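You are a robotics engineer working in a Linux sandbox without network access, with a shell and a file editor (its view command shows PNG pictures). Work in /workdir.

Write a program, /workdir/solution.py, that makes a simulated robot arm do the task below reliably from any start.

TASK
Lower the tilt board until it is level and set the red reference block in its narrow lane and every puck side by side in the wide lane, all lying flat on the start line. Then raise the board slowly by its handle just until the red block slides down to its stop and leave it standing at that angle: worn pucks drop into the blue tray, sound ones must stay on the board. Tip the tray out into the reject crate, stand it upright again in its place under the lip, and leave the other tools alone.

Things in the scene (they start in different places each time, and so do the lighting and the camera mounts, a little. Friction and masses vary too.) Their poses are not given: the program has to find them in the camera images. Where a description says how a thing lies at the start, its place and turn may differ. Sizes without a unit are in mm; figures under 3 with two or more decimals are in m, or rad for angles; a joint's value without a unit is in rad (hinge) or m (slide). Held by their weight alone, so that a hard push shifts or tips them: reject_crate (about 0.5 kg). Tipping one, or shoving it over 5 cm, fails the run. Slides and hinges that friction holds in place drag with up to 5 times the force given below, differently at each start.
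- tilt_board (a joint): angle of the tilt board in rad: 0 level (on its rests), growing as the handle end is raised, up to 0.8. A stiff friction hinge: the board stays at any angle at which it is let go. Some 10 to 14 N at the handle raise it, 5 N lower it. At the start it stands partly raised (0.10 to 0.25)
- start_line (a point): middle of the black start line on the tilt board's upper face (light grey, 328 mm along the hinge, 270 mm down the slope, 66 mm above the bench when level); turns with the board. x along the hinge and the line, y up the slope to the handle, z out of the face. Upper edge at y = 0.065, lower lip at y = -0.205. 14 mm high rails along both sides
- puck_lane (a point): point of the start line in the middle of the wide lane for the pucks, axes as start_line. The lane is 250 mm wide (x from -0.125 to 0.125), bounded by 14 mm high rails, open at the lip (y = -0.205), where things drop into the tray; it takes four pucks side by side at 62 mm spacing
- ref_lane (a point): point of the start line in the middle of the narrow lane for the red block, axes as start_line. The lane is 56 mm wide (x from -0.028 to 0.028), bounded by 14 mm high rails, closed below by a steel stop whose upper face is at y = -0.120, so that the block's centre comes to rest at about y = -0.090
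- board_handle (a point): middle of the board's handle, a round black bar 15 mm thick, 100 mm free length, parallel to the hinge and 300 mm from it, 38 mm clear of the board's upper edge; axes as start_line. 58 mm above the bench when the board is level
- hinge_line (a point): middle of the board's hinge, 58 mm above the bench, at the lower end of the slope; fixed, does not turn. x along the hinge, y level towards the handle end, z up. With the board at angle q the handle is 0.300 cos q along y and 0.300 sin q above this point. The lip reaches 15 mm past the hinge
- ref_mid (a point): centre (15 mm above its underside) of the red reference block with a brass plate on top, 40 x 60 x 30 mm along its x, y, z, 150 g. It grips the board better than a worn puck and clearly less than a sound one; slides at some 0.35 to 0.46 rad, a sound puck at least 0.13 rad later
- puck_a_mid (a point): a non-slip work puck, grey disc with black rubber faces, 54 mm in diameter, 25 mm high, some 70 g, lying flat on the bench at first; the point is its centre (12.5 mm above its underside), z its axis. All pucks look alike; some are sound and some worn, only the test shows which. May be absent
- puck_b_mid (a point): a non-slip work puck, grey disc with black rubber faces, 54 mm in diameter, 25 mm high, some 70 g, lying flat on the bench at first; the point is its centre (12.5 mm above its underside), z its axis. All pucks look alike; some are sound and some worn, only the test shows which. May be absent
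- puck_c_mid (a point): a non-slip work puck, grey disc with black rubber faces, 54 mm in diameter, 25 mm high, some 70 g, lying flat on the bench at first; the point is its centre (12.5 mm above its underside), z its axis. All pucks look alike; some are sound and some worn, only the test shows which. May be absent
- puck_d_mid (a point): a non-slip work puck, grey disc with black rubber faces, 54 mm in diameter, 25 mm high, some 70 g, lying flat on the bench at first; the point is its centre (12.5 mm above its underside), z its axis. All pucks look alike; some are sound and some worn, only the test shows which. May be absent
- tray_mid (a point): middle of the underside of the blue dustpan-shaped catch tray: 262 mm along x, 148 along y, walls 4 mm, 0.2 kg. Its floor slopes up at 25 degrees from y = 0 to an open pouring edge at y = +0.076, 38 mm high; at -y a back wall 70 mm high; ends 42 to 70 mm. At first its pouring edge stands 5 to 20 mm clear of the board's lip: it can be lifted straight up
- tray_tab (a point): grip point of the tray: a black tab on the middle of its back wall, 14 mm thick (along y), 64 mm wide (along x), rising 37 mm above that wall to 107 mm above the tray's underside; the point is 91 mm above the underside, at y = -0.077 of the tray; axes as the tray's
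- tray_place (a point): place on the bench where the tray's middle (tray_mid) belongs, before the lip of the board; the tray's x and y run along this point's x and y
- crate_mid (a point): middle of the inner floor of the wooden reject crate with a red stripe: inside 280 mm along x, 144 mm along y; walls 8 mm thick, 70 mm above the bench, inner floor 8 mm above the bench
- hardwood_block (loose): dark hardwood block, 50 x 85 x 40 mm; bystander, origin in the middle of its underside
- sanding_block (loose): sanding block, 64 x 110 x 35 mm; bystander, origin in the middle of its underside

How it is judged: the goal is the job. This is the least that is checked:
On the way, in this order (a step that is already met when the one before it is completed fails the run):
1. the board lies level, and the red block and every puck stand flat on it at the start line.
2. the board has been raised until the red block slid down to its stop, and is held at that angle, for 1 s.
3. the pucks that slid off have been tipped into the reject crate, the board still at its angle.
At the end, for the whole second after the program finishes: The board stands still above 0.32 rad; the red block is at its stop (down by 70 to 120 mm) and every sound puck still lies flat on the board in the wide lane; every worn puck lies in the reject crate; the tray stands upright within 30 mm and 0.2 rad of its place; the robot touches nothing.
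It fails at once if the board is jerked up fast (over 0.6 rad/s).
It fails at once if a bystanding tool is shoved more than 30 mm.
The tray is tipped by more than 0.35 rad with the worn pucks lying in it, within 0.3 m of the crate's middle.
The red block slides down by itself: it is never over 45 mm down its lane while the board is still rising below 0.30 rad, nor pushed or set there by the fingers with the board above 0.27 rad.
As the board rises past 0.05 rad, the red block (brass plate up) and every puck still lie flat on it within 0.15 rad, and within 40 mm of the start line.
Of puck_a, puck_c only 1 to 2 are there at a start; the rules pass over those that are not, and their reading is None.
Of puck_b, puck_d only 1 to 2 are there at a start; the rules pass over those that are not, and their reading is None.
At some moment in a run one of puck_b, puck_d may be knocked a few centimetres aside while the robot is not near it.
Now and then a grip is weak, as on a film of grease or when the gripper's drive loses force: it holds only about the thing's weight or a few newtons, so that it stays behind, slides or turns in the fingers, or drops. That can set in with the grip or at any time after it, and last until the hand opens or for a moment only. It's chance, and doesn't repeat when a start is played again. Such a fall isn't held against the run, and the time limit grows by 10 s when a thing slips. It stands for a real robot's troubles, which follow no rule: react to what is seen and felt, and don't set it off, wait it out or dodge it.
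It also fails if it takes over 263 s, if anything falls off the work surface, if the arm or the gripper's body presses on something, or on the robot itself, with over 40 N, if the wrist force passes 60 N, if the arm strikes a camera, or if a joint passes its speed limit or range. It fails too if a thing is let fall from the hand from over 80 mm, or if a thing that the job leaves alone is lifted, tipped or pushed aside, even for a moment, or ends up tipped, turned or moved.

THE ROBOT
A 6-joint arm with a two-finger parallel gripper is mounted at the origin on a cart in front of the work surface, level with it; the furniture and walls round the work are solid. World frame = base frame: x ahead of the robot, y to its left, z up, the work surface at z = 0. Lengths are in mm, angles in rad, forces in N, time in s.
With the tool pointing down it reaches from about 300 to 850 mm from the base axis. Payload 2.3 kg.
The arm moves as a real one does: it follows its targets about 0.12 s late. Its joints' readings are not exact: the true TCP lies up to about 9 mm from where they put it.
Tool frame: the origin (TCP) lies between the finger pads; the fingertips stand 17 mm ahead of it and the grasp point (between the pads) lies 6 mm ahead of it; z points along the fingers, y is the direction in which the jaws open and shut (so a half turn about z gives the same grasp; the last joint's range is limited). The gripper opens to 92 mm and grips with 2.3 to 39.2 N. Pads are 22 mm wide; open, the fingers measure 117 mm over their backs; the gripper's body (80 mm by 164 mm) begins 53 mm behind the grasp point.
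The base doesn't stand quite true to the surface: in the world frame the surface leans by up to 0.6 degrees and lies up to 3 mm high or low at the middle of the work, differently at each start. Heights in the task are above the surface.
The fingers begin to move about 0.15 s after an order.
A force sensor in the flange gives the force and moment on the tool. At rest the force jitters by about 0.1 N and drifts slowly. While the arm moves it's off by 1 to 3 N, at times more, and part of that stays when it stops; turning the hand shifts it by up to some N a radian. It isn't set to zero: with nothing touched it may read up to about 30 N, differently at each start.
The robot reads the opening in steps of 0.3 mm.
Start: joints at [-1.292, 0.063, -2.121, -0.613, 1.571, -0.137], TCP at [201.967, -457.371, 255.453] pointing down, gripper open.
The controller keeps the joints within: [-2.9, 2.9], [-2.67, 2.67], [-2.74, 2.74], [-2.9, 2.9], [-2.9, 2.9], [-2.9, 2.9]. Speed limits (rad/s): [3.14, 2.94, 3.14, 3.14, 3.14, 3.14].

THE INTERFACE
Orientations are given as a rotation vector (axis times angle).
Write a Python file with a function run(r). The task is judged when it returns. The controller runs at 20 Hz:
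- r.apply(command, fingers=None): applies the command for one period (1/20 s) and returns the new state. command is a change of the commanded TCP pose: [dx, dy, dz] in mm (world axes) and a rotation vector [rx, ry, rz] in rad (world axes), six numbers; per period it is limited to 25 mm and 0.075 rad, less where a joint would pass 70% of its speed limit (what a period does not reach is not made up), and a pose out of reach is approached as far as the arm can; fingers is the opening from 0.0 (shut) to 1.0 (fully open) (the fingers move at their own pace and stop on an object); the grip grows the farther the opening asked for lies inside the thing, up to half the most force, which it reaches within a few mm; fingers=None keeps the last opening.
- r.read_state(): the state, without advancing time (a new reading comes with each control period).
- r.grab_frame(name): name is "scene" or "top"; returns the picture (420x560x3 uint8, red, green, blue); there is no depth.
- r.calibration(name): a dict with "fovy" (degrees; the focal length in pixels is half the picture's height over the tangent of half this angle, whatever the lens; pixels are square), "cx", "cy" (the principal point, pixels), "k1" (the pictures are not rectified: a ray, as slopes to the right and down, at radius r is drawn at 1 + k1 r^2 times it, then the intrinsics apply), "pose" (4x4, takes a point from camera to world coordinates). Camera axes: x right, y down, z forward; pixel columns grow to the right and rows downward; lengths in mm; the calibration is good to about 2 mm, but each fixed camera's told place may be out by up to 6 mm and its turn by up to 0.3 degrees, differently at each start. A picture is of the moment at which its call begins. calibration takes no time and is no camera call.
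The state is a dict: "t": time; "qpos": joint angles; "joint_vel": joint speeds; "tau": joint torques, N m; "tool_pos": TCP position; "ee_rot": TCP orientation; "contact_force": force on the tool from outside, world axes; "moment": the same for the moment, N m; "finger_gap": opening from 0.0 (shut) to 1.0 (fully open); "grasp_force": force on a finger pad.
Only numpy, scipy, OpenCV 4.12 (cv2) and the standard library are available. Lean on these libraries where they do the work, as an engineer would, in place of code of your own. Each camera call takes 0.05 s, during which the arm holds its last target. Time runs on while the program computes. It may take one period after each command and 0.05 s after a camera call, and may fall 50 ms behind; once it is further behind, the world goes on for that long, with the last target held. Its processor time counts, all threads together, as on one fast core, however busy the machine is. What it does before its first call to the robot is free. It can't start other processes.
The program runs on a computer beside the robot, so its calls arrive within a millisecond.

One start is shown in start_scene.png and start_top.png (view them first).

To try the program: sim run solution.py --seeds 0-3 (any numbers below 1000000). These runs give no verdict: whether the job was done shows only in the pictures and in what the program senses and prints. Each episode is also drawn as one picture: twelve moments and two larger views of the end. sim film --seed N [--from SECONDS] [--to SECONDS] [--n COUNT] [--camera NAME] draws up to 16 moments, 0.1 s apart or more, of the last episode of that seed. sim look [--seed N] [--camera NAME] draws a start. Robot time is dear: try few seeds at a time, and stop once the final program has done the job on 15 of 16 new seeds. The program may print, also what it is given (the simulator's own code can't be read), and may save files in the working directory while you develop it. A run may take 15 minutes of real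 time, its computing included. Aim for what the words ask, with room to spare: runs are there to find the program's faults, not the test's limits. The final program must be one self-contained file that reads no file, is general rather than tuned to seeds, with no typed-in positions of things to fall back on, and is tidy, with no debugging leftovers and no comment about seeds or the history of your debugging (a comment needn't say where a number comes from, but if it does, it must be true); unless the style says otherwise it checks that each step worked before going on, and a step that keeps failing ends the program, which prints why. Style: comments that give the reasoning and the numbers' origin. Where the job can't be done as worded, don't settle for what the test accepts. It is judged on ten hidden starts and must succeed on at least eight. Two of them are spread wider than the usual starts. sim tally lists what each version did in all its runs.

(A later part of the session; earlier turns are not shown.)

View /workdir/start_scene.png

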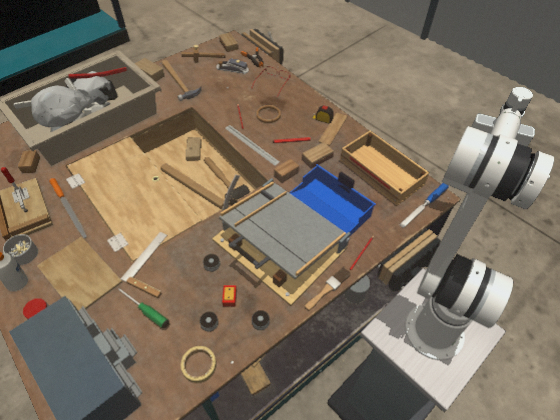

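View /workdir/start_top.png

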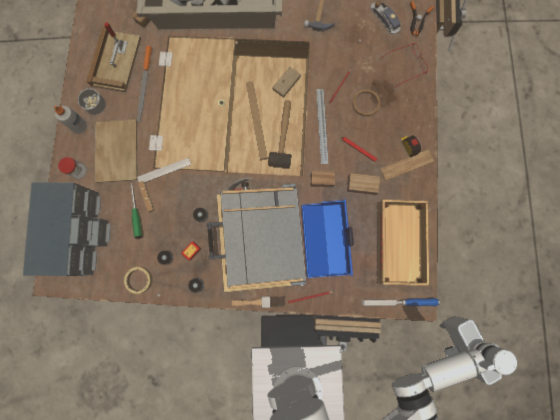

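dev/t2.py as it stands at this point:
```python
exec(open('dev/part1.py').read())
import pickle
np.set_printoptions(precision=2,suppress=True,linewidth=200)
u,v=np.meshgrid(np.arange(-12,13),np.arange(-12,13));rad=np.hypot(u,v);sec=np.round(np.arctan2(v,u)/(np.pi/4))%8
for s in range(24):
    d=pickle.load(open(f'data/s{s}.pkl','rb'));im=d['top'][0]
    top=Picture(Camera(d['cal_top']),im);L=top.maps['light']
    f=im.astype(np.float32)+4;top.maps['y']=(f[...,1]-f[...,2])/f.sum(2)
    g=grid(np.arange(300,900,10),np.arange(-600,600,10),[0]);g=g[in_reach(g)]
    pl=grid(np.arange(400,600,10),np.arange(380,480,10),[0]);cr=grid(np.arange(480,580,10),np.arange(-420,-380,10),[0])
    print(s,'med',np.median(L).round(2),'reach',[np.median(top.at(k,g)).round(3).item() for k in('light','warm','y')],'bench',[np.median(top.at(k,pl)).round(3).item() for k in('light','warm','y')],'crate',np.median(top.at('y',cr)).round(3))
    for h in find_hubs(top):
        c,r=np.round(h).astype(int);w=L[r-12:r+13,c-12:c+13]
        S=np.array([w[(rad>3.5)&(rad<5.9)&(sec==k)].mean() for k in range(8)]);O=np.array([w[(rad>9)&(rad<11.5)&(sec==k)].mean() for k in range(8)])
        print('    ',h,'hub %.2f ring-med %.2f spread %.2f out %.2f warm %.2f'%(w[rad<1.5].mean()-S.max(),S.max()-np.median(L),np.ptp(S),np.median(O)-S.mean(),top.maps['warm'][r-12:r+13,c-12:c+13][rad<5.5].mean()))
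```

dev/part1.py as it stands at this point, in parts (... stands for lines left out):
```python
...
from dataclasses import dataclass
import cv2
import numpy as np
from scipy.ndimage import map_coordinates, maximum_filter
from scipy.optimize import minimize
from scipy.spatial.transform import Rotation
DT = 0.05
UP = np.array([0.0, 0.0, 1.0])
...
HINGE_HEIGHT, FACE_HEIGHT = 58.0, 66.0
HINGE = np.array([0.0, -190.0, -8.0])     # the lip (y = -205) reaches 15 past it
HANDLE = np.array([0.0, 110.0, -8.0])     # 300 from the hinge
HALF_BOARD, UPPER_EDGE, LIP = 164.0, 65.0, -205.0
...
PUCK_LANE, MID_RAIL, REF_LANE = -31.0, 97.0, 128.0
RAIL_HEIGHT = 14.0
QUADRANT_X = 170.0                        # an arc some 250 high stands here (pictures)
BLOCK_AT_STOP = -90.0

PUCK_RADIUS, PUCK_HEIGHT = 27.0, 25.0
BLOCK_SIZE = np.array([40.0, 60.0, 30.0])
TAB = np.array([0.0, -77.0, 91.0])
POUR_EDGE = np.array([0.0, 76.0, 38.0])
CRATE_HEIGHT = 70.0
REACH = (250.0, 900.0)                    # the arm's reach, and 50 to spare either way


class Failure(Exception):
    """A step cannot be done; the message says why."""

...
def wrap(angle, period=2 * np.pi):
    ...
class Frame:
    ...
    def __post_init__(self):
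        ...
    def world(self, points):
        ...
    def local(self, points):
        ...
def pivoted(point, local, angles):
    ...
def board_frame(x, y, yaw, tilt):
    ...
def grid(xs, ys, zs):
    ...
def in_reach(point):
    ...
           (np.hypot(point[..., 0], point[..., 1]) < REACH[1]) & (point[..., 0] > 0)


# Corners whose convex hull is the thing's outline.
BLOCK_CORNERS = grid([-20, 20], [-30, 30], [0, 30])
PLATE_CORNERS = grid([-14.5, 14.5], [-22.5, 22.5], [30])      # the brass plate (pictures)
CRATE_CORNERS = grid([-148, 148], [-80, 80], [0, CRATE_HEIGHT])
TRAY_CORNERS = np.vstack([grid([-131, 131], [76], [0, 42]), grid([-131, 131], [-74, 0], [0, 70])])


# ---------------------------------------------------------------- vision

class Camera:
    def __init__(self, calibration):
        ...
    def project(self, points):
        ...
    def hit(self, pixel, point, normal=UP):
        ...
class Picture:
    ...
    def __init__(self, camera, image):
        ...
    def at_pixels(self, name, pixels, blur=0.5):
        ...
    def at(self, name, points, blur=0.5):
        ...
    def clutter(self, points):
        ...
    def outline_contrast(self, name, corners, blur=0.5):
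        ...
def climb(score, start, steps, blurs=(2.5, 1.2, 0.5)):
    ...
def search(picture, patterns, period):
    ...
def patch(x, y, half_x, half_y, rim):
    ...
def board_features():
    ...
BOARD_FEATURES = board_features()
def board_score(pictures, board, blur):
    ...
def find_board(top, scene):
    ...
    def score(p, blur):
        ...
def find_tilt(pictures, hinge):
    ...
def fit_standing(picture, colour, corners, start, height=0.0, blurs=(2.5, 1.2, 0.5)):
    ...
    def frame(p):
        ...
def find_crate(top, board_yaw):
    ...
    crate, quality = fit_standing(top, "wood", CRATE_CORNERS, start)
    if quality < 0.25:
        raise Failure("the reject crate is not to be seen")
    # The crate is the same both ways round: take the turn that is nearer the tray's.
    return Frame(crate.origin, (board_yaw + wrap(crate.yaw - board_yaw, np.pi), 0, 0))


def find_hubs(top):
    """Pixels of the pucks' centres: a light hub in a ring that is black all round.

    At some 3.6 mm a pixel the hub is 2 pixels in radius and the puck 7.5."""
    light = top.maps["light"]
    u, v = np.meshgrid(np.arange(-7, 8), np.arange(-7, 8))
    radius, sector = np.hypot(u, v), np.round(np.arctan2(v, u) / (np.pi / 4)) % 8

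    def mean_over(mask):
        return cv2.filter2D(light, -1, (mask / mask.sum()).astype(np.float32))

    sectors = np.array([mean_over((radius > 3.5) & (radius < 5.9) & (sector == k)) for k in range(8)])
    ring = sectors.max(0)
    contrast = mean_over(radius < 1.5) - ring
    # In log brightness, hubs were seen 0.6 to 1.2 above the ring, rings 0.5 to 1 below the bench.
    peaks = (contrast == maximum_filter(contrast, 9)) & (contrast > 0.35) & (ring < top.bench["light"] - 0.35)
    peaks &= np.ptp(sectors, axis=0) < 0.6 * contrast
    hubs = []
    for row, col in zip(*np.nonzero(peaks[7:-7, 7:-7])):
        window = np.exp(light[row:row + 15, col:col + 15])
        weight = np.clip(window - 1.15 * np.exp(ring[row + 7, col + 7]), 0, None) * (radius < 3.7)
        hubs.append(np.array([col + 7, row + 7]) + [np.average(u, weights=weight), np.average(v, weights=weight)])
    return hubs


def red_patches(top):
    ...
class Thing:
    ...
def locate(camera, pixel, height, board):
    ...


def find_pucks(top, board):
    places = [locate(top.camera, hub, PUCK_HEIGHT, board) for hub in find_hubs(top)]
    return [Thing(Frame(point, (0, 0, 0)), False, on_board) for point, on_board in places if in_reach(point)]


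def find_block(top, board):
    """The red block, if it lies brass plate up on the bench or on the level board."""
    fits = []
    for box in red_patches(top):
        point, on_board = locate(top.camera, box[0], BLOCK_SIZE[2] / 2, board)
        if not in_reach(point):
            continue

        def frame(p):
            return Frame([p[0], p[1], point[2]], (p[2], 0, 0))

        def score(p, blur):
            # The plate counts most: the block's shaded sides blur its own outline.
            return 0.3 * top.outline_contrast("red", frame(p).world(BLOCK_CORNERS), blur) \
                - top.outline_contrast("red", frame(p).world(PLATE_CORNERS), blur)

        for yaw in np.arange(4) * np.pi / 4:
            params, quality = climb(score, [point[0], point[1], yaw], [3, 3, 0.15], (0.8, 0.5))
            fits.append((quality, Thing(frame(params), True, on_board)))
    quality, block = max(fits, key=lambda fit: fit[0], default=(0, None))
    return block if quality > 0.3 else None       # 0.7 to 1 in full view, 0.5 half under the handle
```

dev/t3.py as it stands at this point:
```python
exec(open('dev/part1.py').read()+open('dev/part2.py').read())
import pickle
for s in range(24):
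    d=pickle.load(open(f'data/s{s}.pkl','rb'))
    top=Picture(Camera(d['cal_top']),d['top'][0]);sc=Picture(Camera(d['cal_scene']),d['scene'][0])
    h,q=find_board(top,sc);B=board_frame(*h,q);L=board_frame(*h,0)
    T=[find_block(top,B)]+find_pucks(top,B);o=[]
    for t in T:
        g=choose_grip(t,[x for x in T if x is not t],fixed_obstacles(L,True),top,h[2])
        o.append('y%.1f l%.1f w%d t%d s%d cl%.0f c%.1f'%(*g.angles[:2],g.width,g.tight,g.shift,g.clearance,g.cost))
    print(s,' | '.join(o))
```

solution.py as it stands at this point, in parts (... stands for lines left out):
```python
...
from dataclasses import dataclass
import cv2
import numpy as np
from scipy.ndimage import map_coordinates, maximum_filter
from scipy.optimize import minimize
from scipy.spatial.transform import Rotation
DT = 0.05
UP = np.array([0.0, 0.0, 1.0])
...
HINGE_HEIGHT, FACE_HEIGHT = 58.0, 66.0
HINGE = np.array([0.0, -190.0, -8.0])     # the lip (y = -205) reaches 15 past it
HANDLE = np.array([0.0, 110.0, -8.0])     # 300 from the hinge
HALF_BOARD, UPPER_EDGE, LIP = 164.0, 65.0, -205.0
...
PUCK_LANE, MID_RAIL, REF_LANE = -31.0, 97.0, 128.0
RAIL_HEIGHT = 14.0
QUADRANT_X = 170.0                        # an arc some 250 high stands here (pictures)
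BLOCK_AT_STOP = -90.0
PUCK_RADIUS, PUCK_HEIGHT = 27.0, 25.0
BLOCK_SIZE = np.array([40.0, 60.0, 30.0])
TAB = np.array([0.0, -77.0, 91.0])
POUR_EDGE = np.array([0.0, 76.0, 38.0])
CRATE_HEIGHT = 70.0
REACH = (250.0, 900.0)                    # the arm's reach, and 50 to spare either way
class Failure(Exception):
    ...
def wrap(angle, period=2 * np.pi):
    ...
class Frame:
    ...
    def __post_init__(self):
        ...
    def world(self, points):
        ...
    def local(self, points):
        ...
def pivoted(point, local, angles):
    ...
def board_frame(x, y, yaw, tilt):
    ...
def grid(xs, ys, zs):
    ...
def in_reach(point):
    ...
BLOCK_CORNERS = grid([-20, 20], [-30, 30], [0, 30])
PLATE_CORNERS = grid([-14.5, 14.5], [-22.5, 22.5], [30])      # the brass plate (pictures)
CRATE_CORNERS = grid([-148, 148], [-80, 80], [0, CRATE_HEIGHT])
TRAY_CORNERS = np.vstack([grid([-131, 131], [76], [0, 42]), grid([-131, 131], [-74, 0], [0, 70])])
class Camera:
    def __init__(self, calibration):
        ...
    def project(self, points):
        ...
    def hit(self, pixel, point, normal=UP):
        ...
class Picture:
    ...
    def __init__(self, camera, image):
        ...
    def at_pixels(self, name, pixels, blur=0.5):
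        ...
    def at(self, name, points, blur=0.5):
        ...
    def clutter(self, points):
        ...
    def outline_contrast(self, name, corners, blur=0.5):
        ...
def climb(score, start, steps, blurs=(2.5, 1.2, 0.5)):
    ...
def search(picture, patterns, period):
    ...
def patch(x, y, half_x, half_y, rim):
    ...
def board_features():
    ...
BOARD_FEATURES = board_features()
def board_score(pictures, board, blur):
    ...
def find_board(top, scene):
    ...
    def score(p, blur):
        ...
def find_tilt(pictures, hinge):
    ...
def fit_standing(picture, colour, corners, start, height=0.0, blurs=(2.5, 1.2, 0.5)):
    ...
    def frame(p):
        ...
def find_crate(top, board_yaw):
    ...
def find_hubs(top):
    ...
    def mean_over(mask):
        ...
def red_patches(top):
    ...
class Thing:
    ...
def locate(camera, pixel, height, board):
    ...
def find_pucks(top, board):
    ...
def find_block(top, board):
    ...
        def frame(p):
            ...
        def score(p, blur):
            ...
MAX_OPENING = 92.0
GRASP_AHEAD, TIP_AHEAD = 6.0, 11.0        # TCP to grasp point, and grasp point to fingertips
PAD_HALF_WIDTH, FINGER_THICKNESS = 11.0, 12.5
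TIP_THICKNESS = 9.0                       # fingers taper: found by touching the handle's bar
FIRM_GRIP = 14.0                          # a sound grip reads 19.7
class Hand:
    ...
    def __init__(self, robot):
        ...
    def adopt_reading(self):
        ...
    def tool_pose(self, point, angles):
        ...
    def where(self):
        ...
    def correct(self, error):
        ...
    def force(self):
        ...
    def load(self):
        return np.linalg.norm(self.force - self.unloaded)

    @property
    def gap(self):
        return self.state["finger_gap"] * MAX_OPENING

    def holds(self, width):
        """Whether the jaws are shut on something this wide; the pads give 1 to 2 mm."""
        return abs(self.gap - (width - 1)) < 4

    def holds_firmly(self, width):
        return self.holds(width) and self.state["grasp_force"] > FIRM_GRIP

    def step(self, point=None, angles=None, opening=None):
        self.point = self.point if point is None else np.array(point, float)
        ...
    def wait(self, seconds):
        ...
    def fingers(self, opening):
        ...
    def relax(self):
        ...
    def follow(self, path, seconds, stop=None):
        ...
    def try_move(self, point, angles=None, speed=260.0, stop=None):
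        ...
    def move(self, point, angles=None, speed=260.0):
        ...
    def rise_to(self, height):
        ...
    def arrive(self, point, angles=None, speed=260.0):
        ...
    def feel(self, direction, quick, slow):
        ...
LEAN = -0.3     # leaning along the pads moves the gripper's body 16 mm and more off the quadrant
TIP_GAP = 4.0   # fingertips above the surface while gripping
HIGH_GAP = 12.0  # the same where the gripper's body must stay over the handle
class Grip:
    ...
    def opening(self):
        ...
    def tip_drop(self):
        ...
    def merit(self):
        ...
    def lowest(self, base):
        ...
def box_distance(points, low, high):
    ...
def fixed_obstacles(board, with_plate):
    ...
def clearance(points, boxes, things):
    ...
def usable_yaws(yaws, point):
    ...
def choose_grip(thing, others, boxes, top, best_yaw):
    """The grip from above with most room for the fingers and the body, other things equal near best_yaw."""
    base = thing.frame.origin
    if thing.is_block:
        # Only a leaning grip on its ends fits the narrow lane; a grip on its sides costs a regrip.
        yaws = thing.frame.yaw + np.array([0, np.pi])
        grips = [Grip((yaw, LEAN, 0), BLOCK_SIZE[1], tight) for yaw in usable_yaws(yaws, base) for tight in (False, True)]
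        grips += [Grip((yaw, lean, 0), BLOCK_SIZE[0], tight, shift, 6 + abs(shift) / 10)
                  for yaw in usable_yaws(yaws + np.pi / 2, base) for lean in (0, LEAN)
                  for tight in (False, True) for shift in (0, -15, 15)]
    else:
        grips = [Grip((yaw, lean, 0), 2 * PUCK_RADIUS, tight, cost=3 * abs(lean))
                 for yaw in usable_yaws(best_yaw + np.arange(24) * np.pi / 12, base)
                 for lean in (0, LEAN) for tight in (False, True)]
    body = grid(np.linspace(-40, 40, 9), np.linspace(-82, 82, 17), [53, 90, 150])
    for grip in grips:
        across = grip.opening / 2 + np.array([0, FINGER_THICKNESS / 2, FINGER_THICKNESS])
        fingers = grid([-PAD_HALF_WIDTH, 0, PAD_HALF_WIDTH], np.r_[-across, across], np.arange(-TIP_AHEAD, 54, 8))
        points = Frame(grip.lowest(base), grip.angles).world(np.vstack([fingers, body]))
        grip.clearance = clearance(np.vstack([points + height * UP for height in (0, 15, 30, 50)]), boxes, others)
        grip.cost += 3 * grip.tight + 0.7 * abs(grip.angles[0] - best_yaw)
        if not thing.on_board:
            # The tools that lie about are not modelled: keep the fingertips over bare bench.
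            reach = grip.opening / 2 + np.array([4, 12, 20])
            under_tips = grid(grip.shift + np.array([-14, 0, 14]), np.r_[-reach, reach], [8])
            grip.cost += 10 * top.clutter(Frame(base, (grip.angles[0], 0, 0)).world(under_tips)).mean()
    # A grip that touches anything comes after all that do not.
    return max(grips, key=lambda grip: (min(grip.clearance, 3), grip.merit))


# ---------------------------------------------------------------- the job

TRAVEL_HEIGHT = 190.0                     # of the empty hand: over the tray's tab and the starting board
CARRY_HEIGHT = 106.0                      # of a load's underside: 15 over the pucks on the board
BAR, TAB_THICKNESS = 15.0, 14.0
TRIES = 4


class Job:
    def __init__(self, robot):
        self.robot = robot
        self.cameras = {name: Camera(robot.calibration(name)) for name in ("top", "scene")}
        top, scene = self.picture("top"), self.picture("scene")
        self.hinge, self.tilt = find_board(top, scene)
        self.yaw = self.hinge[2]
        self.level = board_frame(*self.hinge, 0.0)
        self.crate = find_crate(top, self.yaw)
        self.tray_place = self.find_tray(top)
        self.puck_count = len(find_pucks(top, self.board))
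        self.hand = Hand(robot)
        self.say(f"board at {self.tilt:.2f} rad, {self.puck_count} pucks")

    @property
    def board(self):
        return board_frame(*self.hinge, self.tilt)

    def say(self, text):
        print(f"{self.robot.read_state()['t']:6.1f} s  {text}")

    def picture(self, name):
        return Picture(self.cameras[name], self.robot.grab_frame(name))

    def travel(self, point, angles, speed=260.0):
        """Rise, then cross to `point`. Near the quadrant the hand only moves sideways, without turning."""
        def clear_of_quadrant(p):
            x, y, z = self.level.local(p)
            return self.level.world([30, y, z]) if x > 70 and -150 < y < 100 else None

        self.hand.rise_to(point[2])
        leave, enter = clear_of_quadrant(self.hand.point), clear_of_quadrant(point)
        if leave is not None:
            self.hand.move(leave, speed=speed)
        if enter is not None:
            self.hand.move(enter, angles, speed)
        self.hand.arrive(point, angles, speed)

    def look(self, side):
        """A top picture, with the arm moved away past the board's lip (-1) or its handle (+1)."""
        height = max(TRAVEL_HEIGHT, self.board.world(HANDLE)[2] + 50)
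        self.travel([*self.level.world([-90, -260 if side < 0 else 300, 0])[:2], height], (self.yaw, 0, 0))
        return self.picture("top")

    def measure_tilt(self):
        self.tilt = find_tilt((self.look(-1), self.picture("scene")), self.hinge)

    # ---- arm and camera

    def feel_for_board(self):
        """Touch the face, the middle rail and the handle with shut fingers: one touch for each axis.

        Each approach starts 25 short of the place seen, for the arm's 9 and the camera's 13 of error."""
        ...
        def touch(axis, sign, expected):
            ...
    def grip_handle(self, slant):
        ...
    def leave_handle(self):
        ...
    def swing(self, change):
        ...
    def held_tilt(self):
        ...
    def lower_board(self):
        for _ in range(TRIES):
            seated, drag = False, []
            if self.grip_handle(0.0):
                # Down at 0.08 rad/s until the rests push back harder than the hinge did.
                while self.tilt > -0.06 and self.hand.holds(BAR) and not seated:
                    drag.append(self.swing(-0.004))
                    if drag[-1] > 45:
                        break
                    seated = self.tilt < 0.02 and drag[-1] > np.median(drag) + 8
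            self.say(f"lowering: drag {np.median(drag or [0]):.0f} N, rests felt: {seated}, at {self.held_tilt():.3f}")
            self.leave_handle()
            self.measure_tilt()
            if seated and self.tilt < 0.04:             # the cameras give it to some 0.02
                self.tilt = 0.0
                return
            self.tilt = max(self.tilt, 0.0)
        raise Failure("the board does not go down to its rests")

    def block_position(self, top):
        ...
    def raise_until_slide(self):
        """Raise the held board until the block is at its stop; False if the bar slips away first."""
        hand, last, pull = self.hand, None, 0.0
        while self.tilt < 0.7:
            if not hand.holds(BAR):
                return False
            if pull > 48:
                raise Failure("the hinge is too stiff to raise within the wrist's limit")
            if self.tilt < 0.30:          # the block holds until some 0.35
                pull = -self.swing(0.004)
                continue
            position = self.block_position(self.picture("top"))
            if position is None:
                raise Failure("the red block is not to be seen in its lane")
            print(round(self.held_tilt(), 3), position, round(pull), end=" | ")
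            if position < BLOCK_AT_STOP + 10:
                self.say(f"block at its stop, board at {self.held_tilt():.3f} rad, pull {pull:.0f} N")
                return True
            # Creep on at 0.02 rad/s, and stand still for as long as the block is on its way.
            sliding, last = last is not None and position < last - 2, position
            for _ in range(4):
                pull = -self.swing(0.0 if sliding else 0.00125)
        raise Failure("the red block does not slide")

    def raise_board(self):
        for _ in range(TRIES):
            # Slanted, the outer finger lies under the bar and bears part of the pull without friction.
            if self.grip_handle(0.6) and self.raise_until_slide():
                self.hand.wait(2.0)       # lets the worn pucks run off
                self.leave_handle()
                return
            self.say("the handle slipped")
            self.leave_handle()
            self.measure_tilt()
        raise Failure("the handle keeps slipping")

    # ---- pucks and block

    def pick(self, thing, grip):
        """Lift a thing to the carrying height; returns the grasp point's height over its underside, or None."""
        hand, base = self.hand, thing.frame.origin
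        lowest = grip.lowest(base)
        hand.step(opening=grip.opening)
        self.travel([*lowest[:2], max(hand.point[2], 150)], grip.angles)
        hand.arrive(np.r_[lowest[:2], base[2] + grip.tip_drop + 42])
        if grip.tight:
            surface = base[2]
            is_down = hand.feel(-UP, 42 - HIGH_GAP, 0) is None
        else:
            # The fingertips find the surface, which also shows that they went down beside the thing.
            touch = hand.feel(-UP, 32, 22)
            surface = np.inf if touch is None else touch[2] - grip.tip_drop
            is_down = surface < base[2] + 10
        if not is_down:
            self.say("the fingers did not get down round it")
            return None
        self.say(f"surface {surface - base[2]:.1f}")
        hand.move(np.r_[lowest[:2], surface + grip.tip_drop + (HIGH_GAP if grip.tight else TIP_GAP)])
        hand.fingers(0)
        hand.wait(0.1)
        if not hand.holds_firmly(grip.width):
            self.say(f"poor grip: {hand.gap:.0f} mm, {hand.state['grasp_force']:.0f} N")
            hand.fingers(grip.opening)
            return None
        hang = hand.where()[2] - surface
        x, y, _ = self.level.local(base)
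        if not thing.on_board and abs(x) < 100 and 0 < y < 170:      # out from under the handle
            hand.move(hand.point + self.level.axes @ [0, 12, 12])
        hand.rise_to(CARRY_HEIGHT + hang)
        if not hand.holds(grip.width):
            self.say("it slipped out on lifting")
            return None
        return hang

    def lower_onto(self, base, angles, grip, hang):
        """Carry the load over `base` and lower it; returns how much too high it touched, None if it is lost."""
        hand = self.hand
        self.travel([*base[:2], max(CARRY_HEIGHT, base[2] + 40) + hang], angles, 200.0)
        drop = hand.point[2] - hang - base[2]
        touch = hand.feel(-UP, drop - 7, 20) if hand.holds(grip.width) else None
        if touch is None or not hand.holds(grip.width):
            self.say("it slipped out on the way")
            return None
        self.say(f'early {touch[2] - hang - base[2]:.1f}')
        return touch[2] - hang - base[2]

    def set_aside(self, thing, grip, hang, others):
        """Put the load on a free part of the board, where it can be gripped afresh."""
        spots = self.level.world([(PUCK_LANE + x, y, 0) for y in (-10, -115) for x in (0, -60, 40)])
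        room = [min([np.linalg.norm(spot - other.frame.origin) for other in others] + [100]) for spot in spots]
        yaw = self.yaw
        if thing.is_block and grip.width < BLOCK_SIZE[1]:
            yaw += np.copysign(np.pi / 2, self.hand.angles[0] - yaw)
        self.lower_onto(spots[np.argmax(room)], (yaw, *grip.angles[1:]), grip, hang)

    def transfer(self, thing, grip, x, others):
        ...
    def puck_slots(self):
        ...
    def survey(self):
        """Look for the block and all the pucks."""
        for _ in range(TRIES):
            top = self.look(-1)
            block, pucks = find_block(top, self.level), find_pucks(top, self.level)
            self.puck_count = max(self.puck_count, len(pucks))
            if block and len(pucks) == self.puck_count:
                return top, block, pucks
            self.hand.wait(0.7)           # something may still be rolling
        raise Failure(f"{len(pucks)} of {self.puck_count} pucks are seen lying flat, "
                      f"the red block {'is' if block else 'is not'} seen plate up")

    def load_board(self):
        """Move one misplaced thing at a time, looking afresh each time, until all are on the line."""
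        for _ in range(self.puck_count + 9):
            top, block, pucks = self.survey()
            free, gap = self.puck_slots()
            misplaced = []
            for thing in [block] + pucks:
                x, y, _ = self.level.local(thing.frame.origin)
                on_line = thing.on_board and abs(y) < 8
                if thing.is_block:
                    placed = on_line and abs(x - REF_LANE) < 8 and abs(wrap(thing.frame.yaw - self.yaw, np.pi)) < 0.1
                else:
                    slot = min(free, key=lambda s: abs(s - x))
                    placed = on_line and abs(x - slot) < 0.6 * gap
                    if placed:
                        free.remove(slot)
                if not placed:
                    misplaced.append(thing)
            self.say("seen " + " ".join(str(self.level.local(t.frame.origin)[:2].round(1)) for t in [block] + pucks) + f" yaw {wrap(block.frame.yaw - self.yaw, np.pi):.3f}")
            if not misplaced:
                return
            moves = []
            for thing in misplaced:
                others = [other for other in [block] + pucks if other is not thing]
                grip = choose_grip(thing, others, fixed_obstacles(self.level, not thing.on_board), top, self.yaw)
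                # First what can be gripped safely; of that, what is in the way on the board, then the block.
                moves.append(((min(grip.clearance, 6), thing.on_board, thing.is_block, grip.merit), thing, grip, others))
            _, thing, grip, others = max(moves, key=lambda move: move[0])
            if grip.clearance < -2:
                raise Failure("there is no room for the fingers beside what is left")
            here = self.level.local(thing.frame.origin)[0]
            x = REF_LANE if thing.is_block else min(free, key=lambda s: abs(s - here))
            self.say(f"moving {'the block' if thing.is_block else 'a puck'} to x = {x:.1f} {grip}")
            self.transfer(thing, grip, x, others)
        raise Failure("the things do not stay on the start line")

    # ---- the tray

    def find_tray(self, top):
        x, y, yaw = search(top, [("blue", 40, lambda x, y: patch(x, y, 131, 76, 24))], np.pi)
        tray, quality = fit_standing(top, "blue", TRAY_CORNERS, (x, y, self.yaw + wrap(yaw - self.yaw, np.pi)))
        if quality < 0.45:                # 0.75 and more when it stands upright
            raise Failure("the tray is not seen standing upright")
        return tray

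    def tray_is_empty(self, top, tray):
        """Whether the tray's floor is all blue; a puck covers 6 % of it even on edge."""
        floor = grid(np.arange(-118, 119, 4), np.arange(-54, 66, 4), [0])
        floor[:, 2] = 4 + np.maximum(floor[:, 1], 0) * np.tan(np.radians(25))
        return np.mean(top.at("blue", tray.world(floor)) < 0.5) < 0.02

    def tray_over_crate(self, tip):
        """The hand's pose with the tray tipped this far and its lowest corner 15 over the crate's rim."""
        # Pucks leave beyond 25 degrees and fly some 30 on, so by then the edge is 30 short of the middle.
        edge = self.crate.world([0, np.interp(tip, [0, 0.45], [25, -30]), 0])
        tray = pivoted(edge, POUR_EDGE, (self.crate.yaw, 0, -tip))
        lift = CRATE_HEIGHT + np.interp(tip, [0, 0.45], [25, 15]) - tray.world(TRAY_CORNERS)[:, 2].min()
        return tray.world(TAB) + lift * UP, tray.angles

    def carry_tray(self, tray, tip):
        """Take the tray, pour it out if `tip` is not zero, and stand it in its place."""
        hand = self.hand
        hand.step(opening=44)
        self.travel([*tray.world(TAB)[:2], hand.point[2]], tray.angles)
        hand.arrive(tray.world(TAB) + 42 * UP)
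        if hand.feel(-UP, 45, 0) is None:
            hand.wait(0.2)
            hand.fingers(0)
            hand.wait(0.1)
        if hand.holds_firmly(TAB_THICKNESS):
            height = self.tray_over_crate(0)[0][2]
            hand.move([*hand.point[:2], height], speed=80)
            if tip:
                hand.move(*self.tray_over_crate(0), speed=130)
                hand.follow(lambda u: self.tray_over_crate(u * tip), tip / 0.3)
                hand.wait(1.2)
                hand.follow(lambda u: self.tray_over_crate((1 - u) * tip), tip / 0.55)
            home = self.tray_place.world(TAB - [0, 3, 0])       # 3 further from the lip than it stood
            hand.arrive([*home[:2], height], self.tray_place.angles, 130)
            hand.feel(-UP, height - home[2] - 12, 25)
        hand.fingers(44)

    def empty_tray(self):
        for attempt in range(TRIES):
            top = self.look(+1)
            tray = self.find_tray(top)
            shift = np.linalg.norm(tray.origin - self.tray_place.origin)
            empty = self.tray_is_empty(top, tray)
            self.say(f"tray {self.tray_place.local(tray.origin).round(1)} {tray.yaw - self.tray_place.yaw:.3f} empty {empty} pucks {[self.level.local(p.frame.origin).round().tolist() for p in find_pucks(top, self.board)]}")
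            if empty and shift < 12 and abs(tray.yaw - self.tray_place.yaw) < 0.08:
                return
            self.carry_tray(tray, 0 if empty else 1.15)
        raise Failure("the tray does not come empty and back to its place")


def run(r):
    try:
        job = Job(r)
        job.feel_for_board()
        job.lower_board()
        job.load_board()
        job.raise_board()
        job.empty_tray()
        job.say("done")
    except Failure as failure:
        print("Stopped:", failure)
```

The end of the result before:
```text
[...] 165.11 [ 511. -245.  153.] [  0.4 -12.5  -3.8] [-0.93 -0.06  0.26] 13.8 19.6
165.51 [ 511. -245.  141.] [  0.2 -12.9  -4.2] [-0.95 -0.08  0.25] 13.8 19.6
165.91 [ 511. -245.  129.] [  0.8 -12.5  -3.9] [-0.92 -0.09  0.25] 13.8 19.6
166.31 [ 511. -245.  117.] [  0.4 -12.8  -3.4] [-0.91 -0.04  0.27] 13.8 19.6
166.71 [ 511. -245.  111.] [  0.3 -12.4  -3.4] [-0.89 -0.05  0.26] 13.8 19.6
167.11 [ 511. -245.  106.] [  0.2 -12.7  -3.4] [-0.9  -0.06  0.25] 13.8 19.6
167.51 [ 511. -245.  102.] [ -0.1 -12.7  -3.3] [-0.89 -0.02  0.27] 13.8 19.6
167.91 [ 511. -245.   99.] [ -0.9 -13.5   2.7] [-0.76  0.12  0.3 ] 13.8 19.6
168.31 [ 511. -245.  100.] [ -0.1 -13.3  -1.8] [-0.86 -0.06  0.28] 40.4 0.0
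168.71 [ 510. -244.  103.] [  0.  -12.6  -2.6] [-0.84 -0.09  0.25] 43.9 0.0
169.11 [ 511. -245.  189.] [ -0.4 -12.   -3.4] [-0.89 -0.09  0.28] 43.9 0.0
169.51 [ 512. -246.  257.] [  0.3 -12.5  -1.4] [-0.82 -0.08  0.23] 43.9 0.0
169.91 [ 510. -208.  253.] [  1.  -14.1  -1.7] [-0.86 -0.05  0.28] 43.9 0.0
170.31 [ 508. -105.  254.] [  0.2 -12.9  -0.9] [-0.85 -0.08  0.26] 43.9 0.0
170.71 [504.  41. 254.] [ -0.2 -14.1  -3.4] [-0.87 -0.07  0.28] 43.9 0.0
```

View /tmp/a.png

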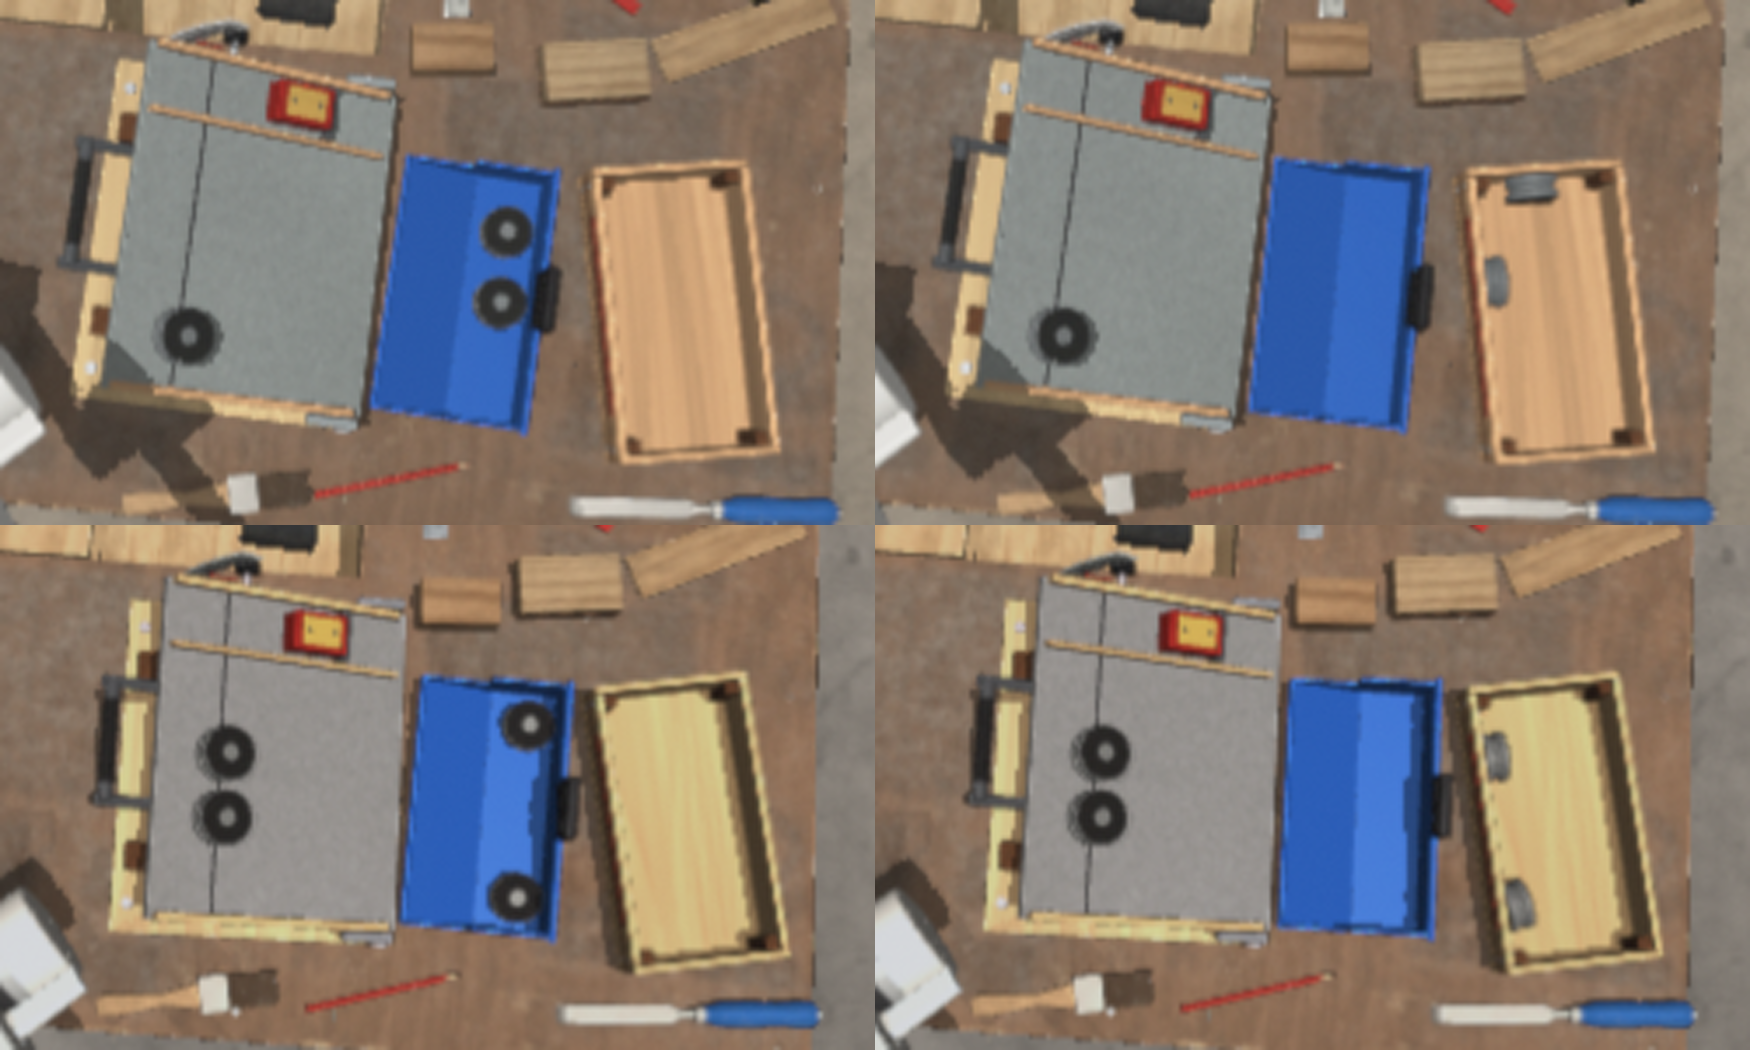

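```bash
cd /workdir; python3 - <<'E'
s=open('dev/part1.py').read()
s=s.replace('''def find_hubs(top):''','''def find_tray(top, scene, board_yaw):
    """The tray's frame; its pouring edge is taken to be the one nearer the board."""
    x, y, yaw = search(top, [("blue", 40, lambda x, y: patch(x, y, 131, 76, 24))], np.pi)
    yaw = board_yaw + wrap(yaw - board_yaw, np.pi)
    upright, _ = fit_standing(top, "blue", TRAY_CORNERS, (x, y, yaw))

    def score(tray, blur):
        outline = sum(p.outline_contrast("blue", tray.world(TRAY_CORNERS), blur) for p in (top, scene))
        tab = tray.world(TAB + grid([-20, 0, 20], [0], [-8, 8]))
        return outline + 0.25 * sum(np.clip(p.bench["light"] - p.at("light", tab, blur), 0, 0.6).mean()
                                    for p in (top, scene))

    if top.outline_contrast("blue", upright.world(TRAY_CORNERS)) > 0.65 and score(upright, 0.5) > 1.4:
        return upright
    # It has been dropped and lies askew, as on the crate's wall: fit the whole pose in both pictures.
    middle = np.array([0, 0, 35.0])
    fits = [climb(lambda p, blur: score(pivoted(p[:3], middle, p[3:]), blur),
                  [*top.camera.hit(top.camera.project(upright.world(middle)), height * UP), upright.yaw, pitch, roll],
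                  [3, 3, 3, 0.03, 0.04, 0.05], (4.0, 2.5, 1.2, 0.5))
            for height in (60, 100) for roll in (-0.9, -0.4, 0, 0.4) for pitch in (-0.2, 0.2)]
    params, quality = max(fits, key=lambda fit: fit[1])
    if score(upright, 0.5) > quality - 0.1:
        return upright
    if quality < 0.8:
        raise Failure("the tray is not to be made out")
    return pivoted(params[:3], middle, params[3:])


def find_hubs(top):''')
open('dev/part1.py','w').write(s)

s=open('dev/part2.py').read()
s=s.replace("self.tray_place = self.find_tray(top)","self.tray_place = find_tray(top, scene, self.yaw)")
s=s.replace('''        self.hand = Hand(robot)
''','''        self.hand = Hand(robot)
        self.rest = self.hand.point, self.hand.angles     # from here the arm hides nothing from either camera
''')
a=s.index("    def look(self, side)");b=s.index("    # ---- arm and camera")
s=s[:a]+'''    def look_at_board(self):
        """A top picture, with the arm drawn back past the lip."""
        height = max(TRAVEL_HEIGHT, self.board.world(HANDLE)[2] + 50)
        self.travel([*self.level.world([-90, -260, 0])[:2], height], (self.yaw, 0, 0))
        return self.picture("top")

    def look_at_all(self):
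        point, angles = self.rest
        self.travel([*point[:2], max(point[2], self.board.world(HANDLE)[2] + 50)], angles)
        return self.picture("top"), self.picture("scene")

    def measure_tilt(self):
        self.tilt = max(find_tilt((self.look_at_board(), self.picture("scene")), self.hinge), 0.0)

'''+s[b:]
s=s.replace("            self.tilt = max(self.tilt, 0.0)\n","").replace("top = self.look(-1)","top = self.look_at_board()")
s=s.replace('''            print(round(self.held_tilt(), 3), position, round(pull), end=" | ")
            if position < BLOCK_AT_STOP + 10:''','''            if position < BLOCK_AT_STOP + 20:
''').replace("BLOCK_AT_STOP + 20:\n\n","BLOCK_AT_STOP + 20:\n")
s=s.replace('''    def raise_board(self):
        for _ in range(TRIES):
            # Slanted, the outer finger lies under the bar and bears part of the pull without friction.
            if self.grip_handle(0.6) and self.raise_until_slide():
                self.hand.wait(2.0)       # lets the worn pucks run off
                self.leave_handle()
                return
            self.say("the handle slipped")
            self.leave_handle()
            self.measure_tilt()
        raise Failure("the handle keeps slipping")
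''','''    def still_in_line(self):
        """A last look from the handle: whether no puck in view has been knocked off the start line."""
        return all(puck.on_board and abs(self.level.local(puck.frame.origin)[1]) < 15
                   for puck in find_pucks(self.picture("top"), self.level))

    def raise_board(self):
        for _ in range(TRIES + 1):
            # Slanted, the outer finger lies under the bar and bears part of the pull without friction.
            held = self.grip_handle(0.6)
            if self.tilt == 0 and not self.still_in_line():
                self.say("a puck has been knocked off the line")
                self.leave_handle()
                self.load_board()
            elif held and self.raise_until_slide():
                self.hand.wait(2.0)       # lets the worn pucks run off
                self.leave_handle()
                return
            else:
                self.say("the handle slipped")
                self.leave_handle()
                self.measure_tilt()
        raise Failure("the handle keeps slipping")
''')
s=s.replace("for y in (-10, -115)","for y in (0, -115)").replace("is_down = surface < base[2] + 10","is_down = surface < base[2] + 15")
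s=s.replace("placed = on_line and abs(x - REF_LANE) < 8 and abs(wrap(thing.frame.yaw - self.yaw, np.pi)) < 0.1","# The lane leaves 8 a side, and a turn swings the corners out by 30 a radian.\n                    placed = on_line and abs(x - REF_LANE) + 30 * abs(wrap(thing.frame.yaw - self.yaw, np.pi)) < 8")
a=s.index("    def find_tray(self");b=s.index("def run(r)")
s=s[:a]+'''    def tray_is_empty(self, top, tray):
        """Whether the tray's floor is all blue; a puck covers 5 % of it even on edge."""
        floor = grid(np.arange(-118, 119, 4), np.arange(-54, 66, 4), [0])
        floor[:, 2] = 4 + np.maximum(floor[:, 1], 0) * np.tan(TRAY_SLOPE)
        return np.mean(top.at("blue", tray.world(floor)) < 0.5) < 0.02

    def tray_aloft(self, tray, room=30.0):
        """The hand's pose for this pose of the tray, raised until its lowest corner has room over the crate."""
        lift = CRATE_HEIGHT + room - tray.world(TRAY_CORNERS)[:, 2].min()
        return tray.world(TAB) + lift * UP, tray.angles

    def tray_over_crate(self, tip):
        """The hand's pose with the tray tipped this far.

        Pucks tumble forwards as they fall and need the crate's whole width to come down flat.
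        So by the time that the ramp is level, the edge is low and close to the crate's far wall."""
        edge = self.crate.world([0, np.interp(tip, [0, TRAY_SLOPE], [25, -55]), 0])
        return self.tray_aloft(pivoted(edge, POUR_EDGE, (self.crate.yaw, 0, -tip)),
                               np.interp(tip, [0, TRAY_SLOPE], [30, 15]))

    def pour(self, steepest):
        """Carry the tray over the crate, tip it and level it again; a slackening grip cuts this short."""
        hand = self.hand

        def slack():
            return not hand.holds_firmly(TAB_THICKNESS)

        def tip_to(tip, rate, stop=None):
            start = -hand.angles[2]
            return hand.follow(lambda u: self.tray_over_crate(start + u * (tip - start)), abs(tip - start) / rate, stop)

        if not hand.try_move(*self.tray_over_crate(0), speed=150, stop=slack):
            return
        # Worn pucks start when the ramp is some 0.2 to 0.35 past level: go slowly there, so that they leave slowly.
        if tip_to(TRAY_SLOPE + 0.15, 0.45, slack) and tip_to(TRAY_SLOPE + 0.45, 0.12, slack) \\
                and tip_to(steepest, 0.45, slack):
            hand.wait(0.6)
        if hand.holds(TAB_THICKNESS, 15):
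            tip_to(0, 0.55)

    def carry_tray(self, tray, steepest):
        """Take the tray by its tab, pour it out unless `steepest` is None, and stand it in its place."""
        hand, up = self.hand, tray.axes[:, 2]
        opening = 44 if up[2] > 0.99 else 70              # askew, its pose is less well known
        hand.step(opening=opening)
        above = tray.world(TAB) + 42 * up
        self.travel([*above[:2], max(hand.point[2], above[2])], tray.angles)
        hand.arrive(above)
        if hand.feel(-up, 45, 0) is None:
            hand.wait(0.2)
            hand.fingers(0)
            hand.wait(0.1)
        if hand.holds_firmly(TAB_THICKNESS):
            height = self.tray_aloft(tray)[0][2]
            lifted = hand.try_move([*hand.point[:2], height], speed=80,
                                   stop=lambda: not hand.holds_firmly(TAB_THICKNESS))
            if lifted:
                hand.move(*self.tray_aloft(pivoted(hand.point, TAB, (tray.yaw, 0, 0))), speed=80)
                if steepest:
                    self.pour(steepest)
                if hand.holds(TAB_THICKNESS, 15):
                    # It goes back 3 further from the lip than it stood, to be sure of passing it.
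                    place = Frame(self.tray_place.world([0, -3, 0]), self.tray_place.angles)
                    hand.try_move(*self.tray_aloft(place), speed=150, stop=lambda: not hand.holds(TAB_THICKNESS, 15))
                    hand.wait(0.3)
            if hand.holds(TAB_THICKNESS, 15):
                hand.feel(-UP, max(hand.point[2] - TAB[2] - 12, 0), 25)
            else:
                self.say("the tray slipped out")
        else:
            self.say("poor grip on the tray")
        hand.fingers(opening)
        hand.move(Frame(hand.point, hand.angles).world([0, 0, 45]))

    def fetch_stray(self, puck, others, tray, top, base):
        """Bring a worn puck that has fallen beside tray or crate to `base` in one of them."""
        boxes = fixed_obstacles(self.board, True) + [
            (tray, TRAY_CORNERS.min(0), TRAY_CORNERS.max(0)), (tray, TAB - [32, 7, 21], TAB + [32, 7, 16]),
            (self.crate, CRATE_CORNERS.min(0), CRATE_CORNERS.max(0))]
        along = self.yaw - np.pi / 2      # jaws along the tray and the crate
        grip = choose_grip(puck, others, boxes, top, along)
        if grip.clearance < -2:
            raise Failure("a worn puck has fallen where the fingers cannot get at it")
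        hang = self.pick(puck, grip)
        if hang is not None:
            self.hand.rise_to(TAB[2] + 40 + hang)
            self.lower_onto(base, (along, *grip.angles[1:]), grip, hang)
            self.hand.fingers(grip.opening)

    def clear_away(self):
        """Get the pucks that slid off into the crate and the tray back in its place."""
        steepest = 1.15                   # the ramp then falls by 0.7 rad, twice what a worn puck needs
        for _ in range(TRIES + 3):
            top, scene = self.look_at_all()
            tray, pucks = find_tray(top, scene, self.yaw), find_pucks(top, self.board)
            empty = self.tray_is_empty(top, tray)
            in_place = np.linalg.norm(tray.origin - self.tray_place.origin) < 14 and \\
                np.abs(tray.angles - self.tray_place.angles).max() < 0.09
            strays = [puck for puck in pucks if not puck.on_board
                      and not seen_within(top, puck, tray.world(TRAY_CORNERS))
                      and not seen_within(top, puck, self.crate.world(CRATE_CORNERS))]
            self.say(f"tray {self.tray_place.local(tray.origin).round(1)} {(tray.angles - self.tray_place.angles).round(3)} empty {empty} pucks {[self.level.local(p.frame.origin).round().tolist() for p in pucks]}")
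            if strays:
                self.say("fetching a puck that fell beside")
                base = tray.world([0, 5, 6]) if in_place and not self.poured else self.crate.world([0, 0, 8])
                self.fetch_stray(strays[0], [p for p in pucks if p is not strays[0]], tray, top, base)
            elif empty and in_place:
                return top, scene, pucks
            else:
                self.carry_tray(tray, None if empty else steepest)
                self.poured, steepest = self.poured or not empty, 1.3
        raise Failure("the tray does not come empty and back to its place")

    def check_result(self, top, scene, pucks):
        self.tilt = find_tilt((top, scene), self.hinge)
        position = self.block_position(top)
        if self.tilt < 0.32 or position is None or position > BLOCK_AT_STOP + 15:
            raise Failure("the board does not stand at its angle with the block at the stop")
        sound = sum(puck.on_board for puck in pucks)
        worn = self.puck_count - sound
        # A puck in the crate hides 2300 mm2 of wood lying flat, and 600 or more on edge behind a wall.
        hidden = 9 * np.sum(top.at("wood", self.crate.world(CRATE_FLOOR)) < self.bare_crate - 0.5)
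        self.say(f"hidden {hidden}")
        if hidden < 400 * worn:
            raise Failure(f"{worn} pucks slid off, but they are not all seen in the crate")
        self.say(f"done: board at {self.tilt:.2f} rad, {sound} sound on it, {worn} worn in the crate")


'''+s[b:]
s=s.replace('''        job.empty_tray()
        job.say("done")
''','''        job.check_result(*job.clear_away())
''')
s=s.replace('''    def holds(self, width):
        """Whether the jaws are shut on something this wide; the pads give 1 to 2 mm."""
        return abs(self.gap - (width - 1)) < 4
''','''    def holds(self, width, pried=3.0):
        """Whether the jaws are shut on something this wide; the pads give up to 2 mm."""
        return width - 5 < self.gap < width + pried
''')
s=s.replace('''        self.tray_place = find''','''        self.bare_crate = top.at("wood", self.crate.world(CRATE_FLOOR))
        self.poured = False
        self.tray_place = find''')
s=s.replace("self.travel([*base[:2], max(CARRY_HEIGHT, base[2] + 40) + hang], angles, 200.0)","self.travel([*base[:2], max(CARRY_HEIGHT + hang, hand.point[2])], angles, 200.0)")
open('dev/part2.py','w').write(s)
s=open('dev/part1.py').read()
s=s.replace("CRATE_HEIGHT = 70.0","TRAY_SLOPE = np.radians(25)\nCRATE_HEIGHT = 70.0")
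s=s.replace("TRAY_CORNERS =","CRATE_FLOOR = grid(np.arange(-138, 139, 3), np.arange(-69, 70, 3), [30])      # at the height of a puck's top\nTRAY_CORNERS =")
s=s.replace('''def find_block(top''','''def seen_within(top, puck, corners):
    """Whether a puck that was taken to be on the bench appears inside the outline of these corners."""
    hull = cv2.convexHull(top.camera.project(corners).astype(np.float32))
    hub = top.camera.project(puck.frame.origin + PUCK_HEIGHT * UP)
    return cv2.pointPolygonTest(hull, tuple(hub), False) > 0


def find_block(top''')
open('dev/part1.py','w').write(s)
E
cat > dev/t4.py <<'E'
src=open('dev/part1.py').read().replace("    if top.outline_contrast(\"blue\", upright","    print(round(top.outline_contrast('blue', upright.world(TRAY_CORNERS)),2),round(score(upright,.5),2),end=' ')\n    if top.outline_contrast(\"blue\", upright")
exec(src)
import pickle,time
for s in range(24):
    d=pickle.load(open(f'data/s{s}.pkl','rb'))
    top=Picture(Camera(d['cal_top']),d['top'][0]);sc=Picture(Camera(d['cal_scene']),d['scene'][0])
    h,q=find_board(top,sc);t=time.time();tr=find_tray(top,sc,h[2]);print(s,tr.origin.round(),tr.angles.round(2),round(time.time()-t,1))
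E
python3 dev/t4.py
```

```text
0.77 1.55 0 [ 518. -124.    0.] [-0.12  0.    0.  ] 0.3
0.85 1.53 1 [ 522. -151.    0.] [-0.06  0.    0.  ] 0.3
0.77 1.57 2 [ 508. -199.    0.] [-0.05  0.    0.  ] 0.3
0.81 1.56 3 [ 547. -161.    0.] [0.03 0.   0.  ] 0.3
0.85 1.51 4 [ 537. -196.    0.] [-0.03  0.    0.  ] 0.3
0.82 1.4 5 [ 513. -166.    0.] [-0.09  0.    0.  ] 0.3
0.78 1.49 6 [ 537. -137.    0.] [0. 0. 0.] 0.3
0.85 1.61 7 [ 503. -225.    0.] [-0.12  0.    0.  ] 0.3
0.83 1.5 8 [ 550. -191.    0.] [0.03 0.   0.  ] 0.3
0.81 1.48 9 [559. -63.   0.] [0.14 0.   0.  ] 0.3
0.77 1.51 10 [ 507. -103.    0.] [-0.09  0.    0.  ] 0.3
0.82 1.61 11 [ 495. -154.    0.] [-0.07  0.    0.  ] 0.3
0.81 1.54 12 [ 519. -204.    0.] [-0.06  0.    0.  ] 0.3
0.8 1.52 13 [ 517. -167.    0.] [-0.03  0.    0.  ] 0.3
0.84 1.6 14 [ 567. -164.    0.] [0.09 0.   0.  ] 0.3
0.77 1.49 15 [ 509. -133.    0.] [-0.11  0.    0.  ] 0.3
0.84 1.58 16 [ 509. -169.    0.] [-0.06  0.    0.  ] 0.2
0.8 1.55 17 [ 505. -154.    0.] [-0.05  0.    0.  ] 0.3
0.81 1.58 18 [ 519. -131.    0.] [-0.1  0.   0. ] 0.3
0.8 1.54 19 [ 530. -171.    0.] [-0.04  0.    0.  ] 0.3
0.77 1.51 20 [ 516. -125.    0.] [0.02 0.   0.  ] 0.3
0.78 1.5 21 [ 522. -122.    0.] [-0.07  0.    0.  ] 0.3
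0.83 1.51 22 [ 520. -119.    0.] [-0.07  0.    0.  ] 0.3
0.82 1.64 23 [ 527. -236.    0.] [-0.08  0.    0.  ] 0.3
```

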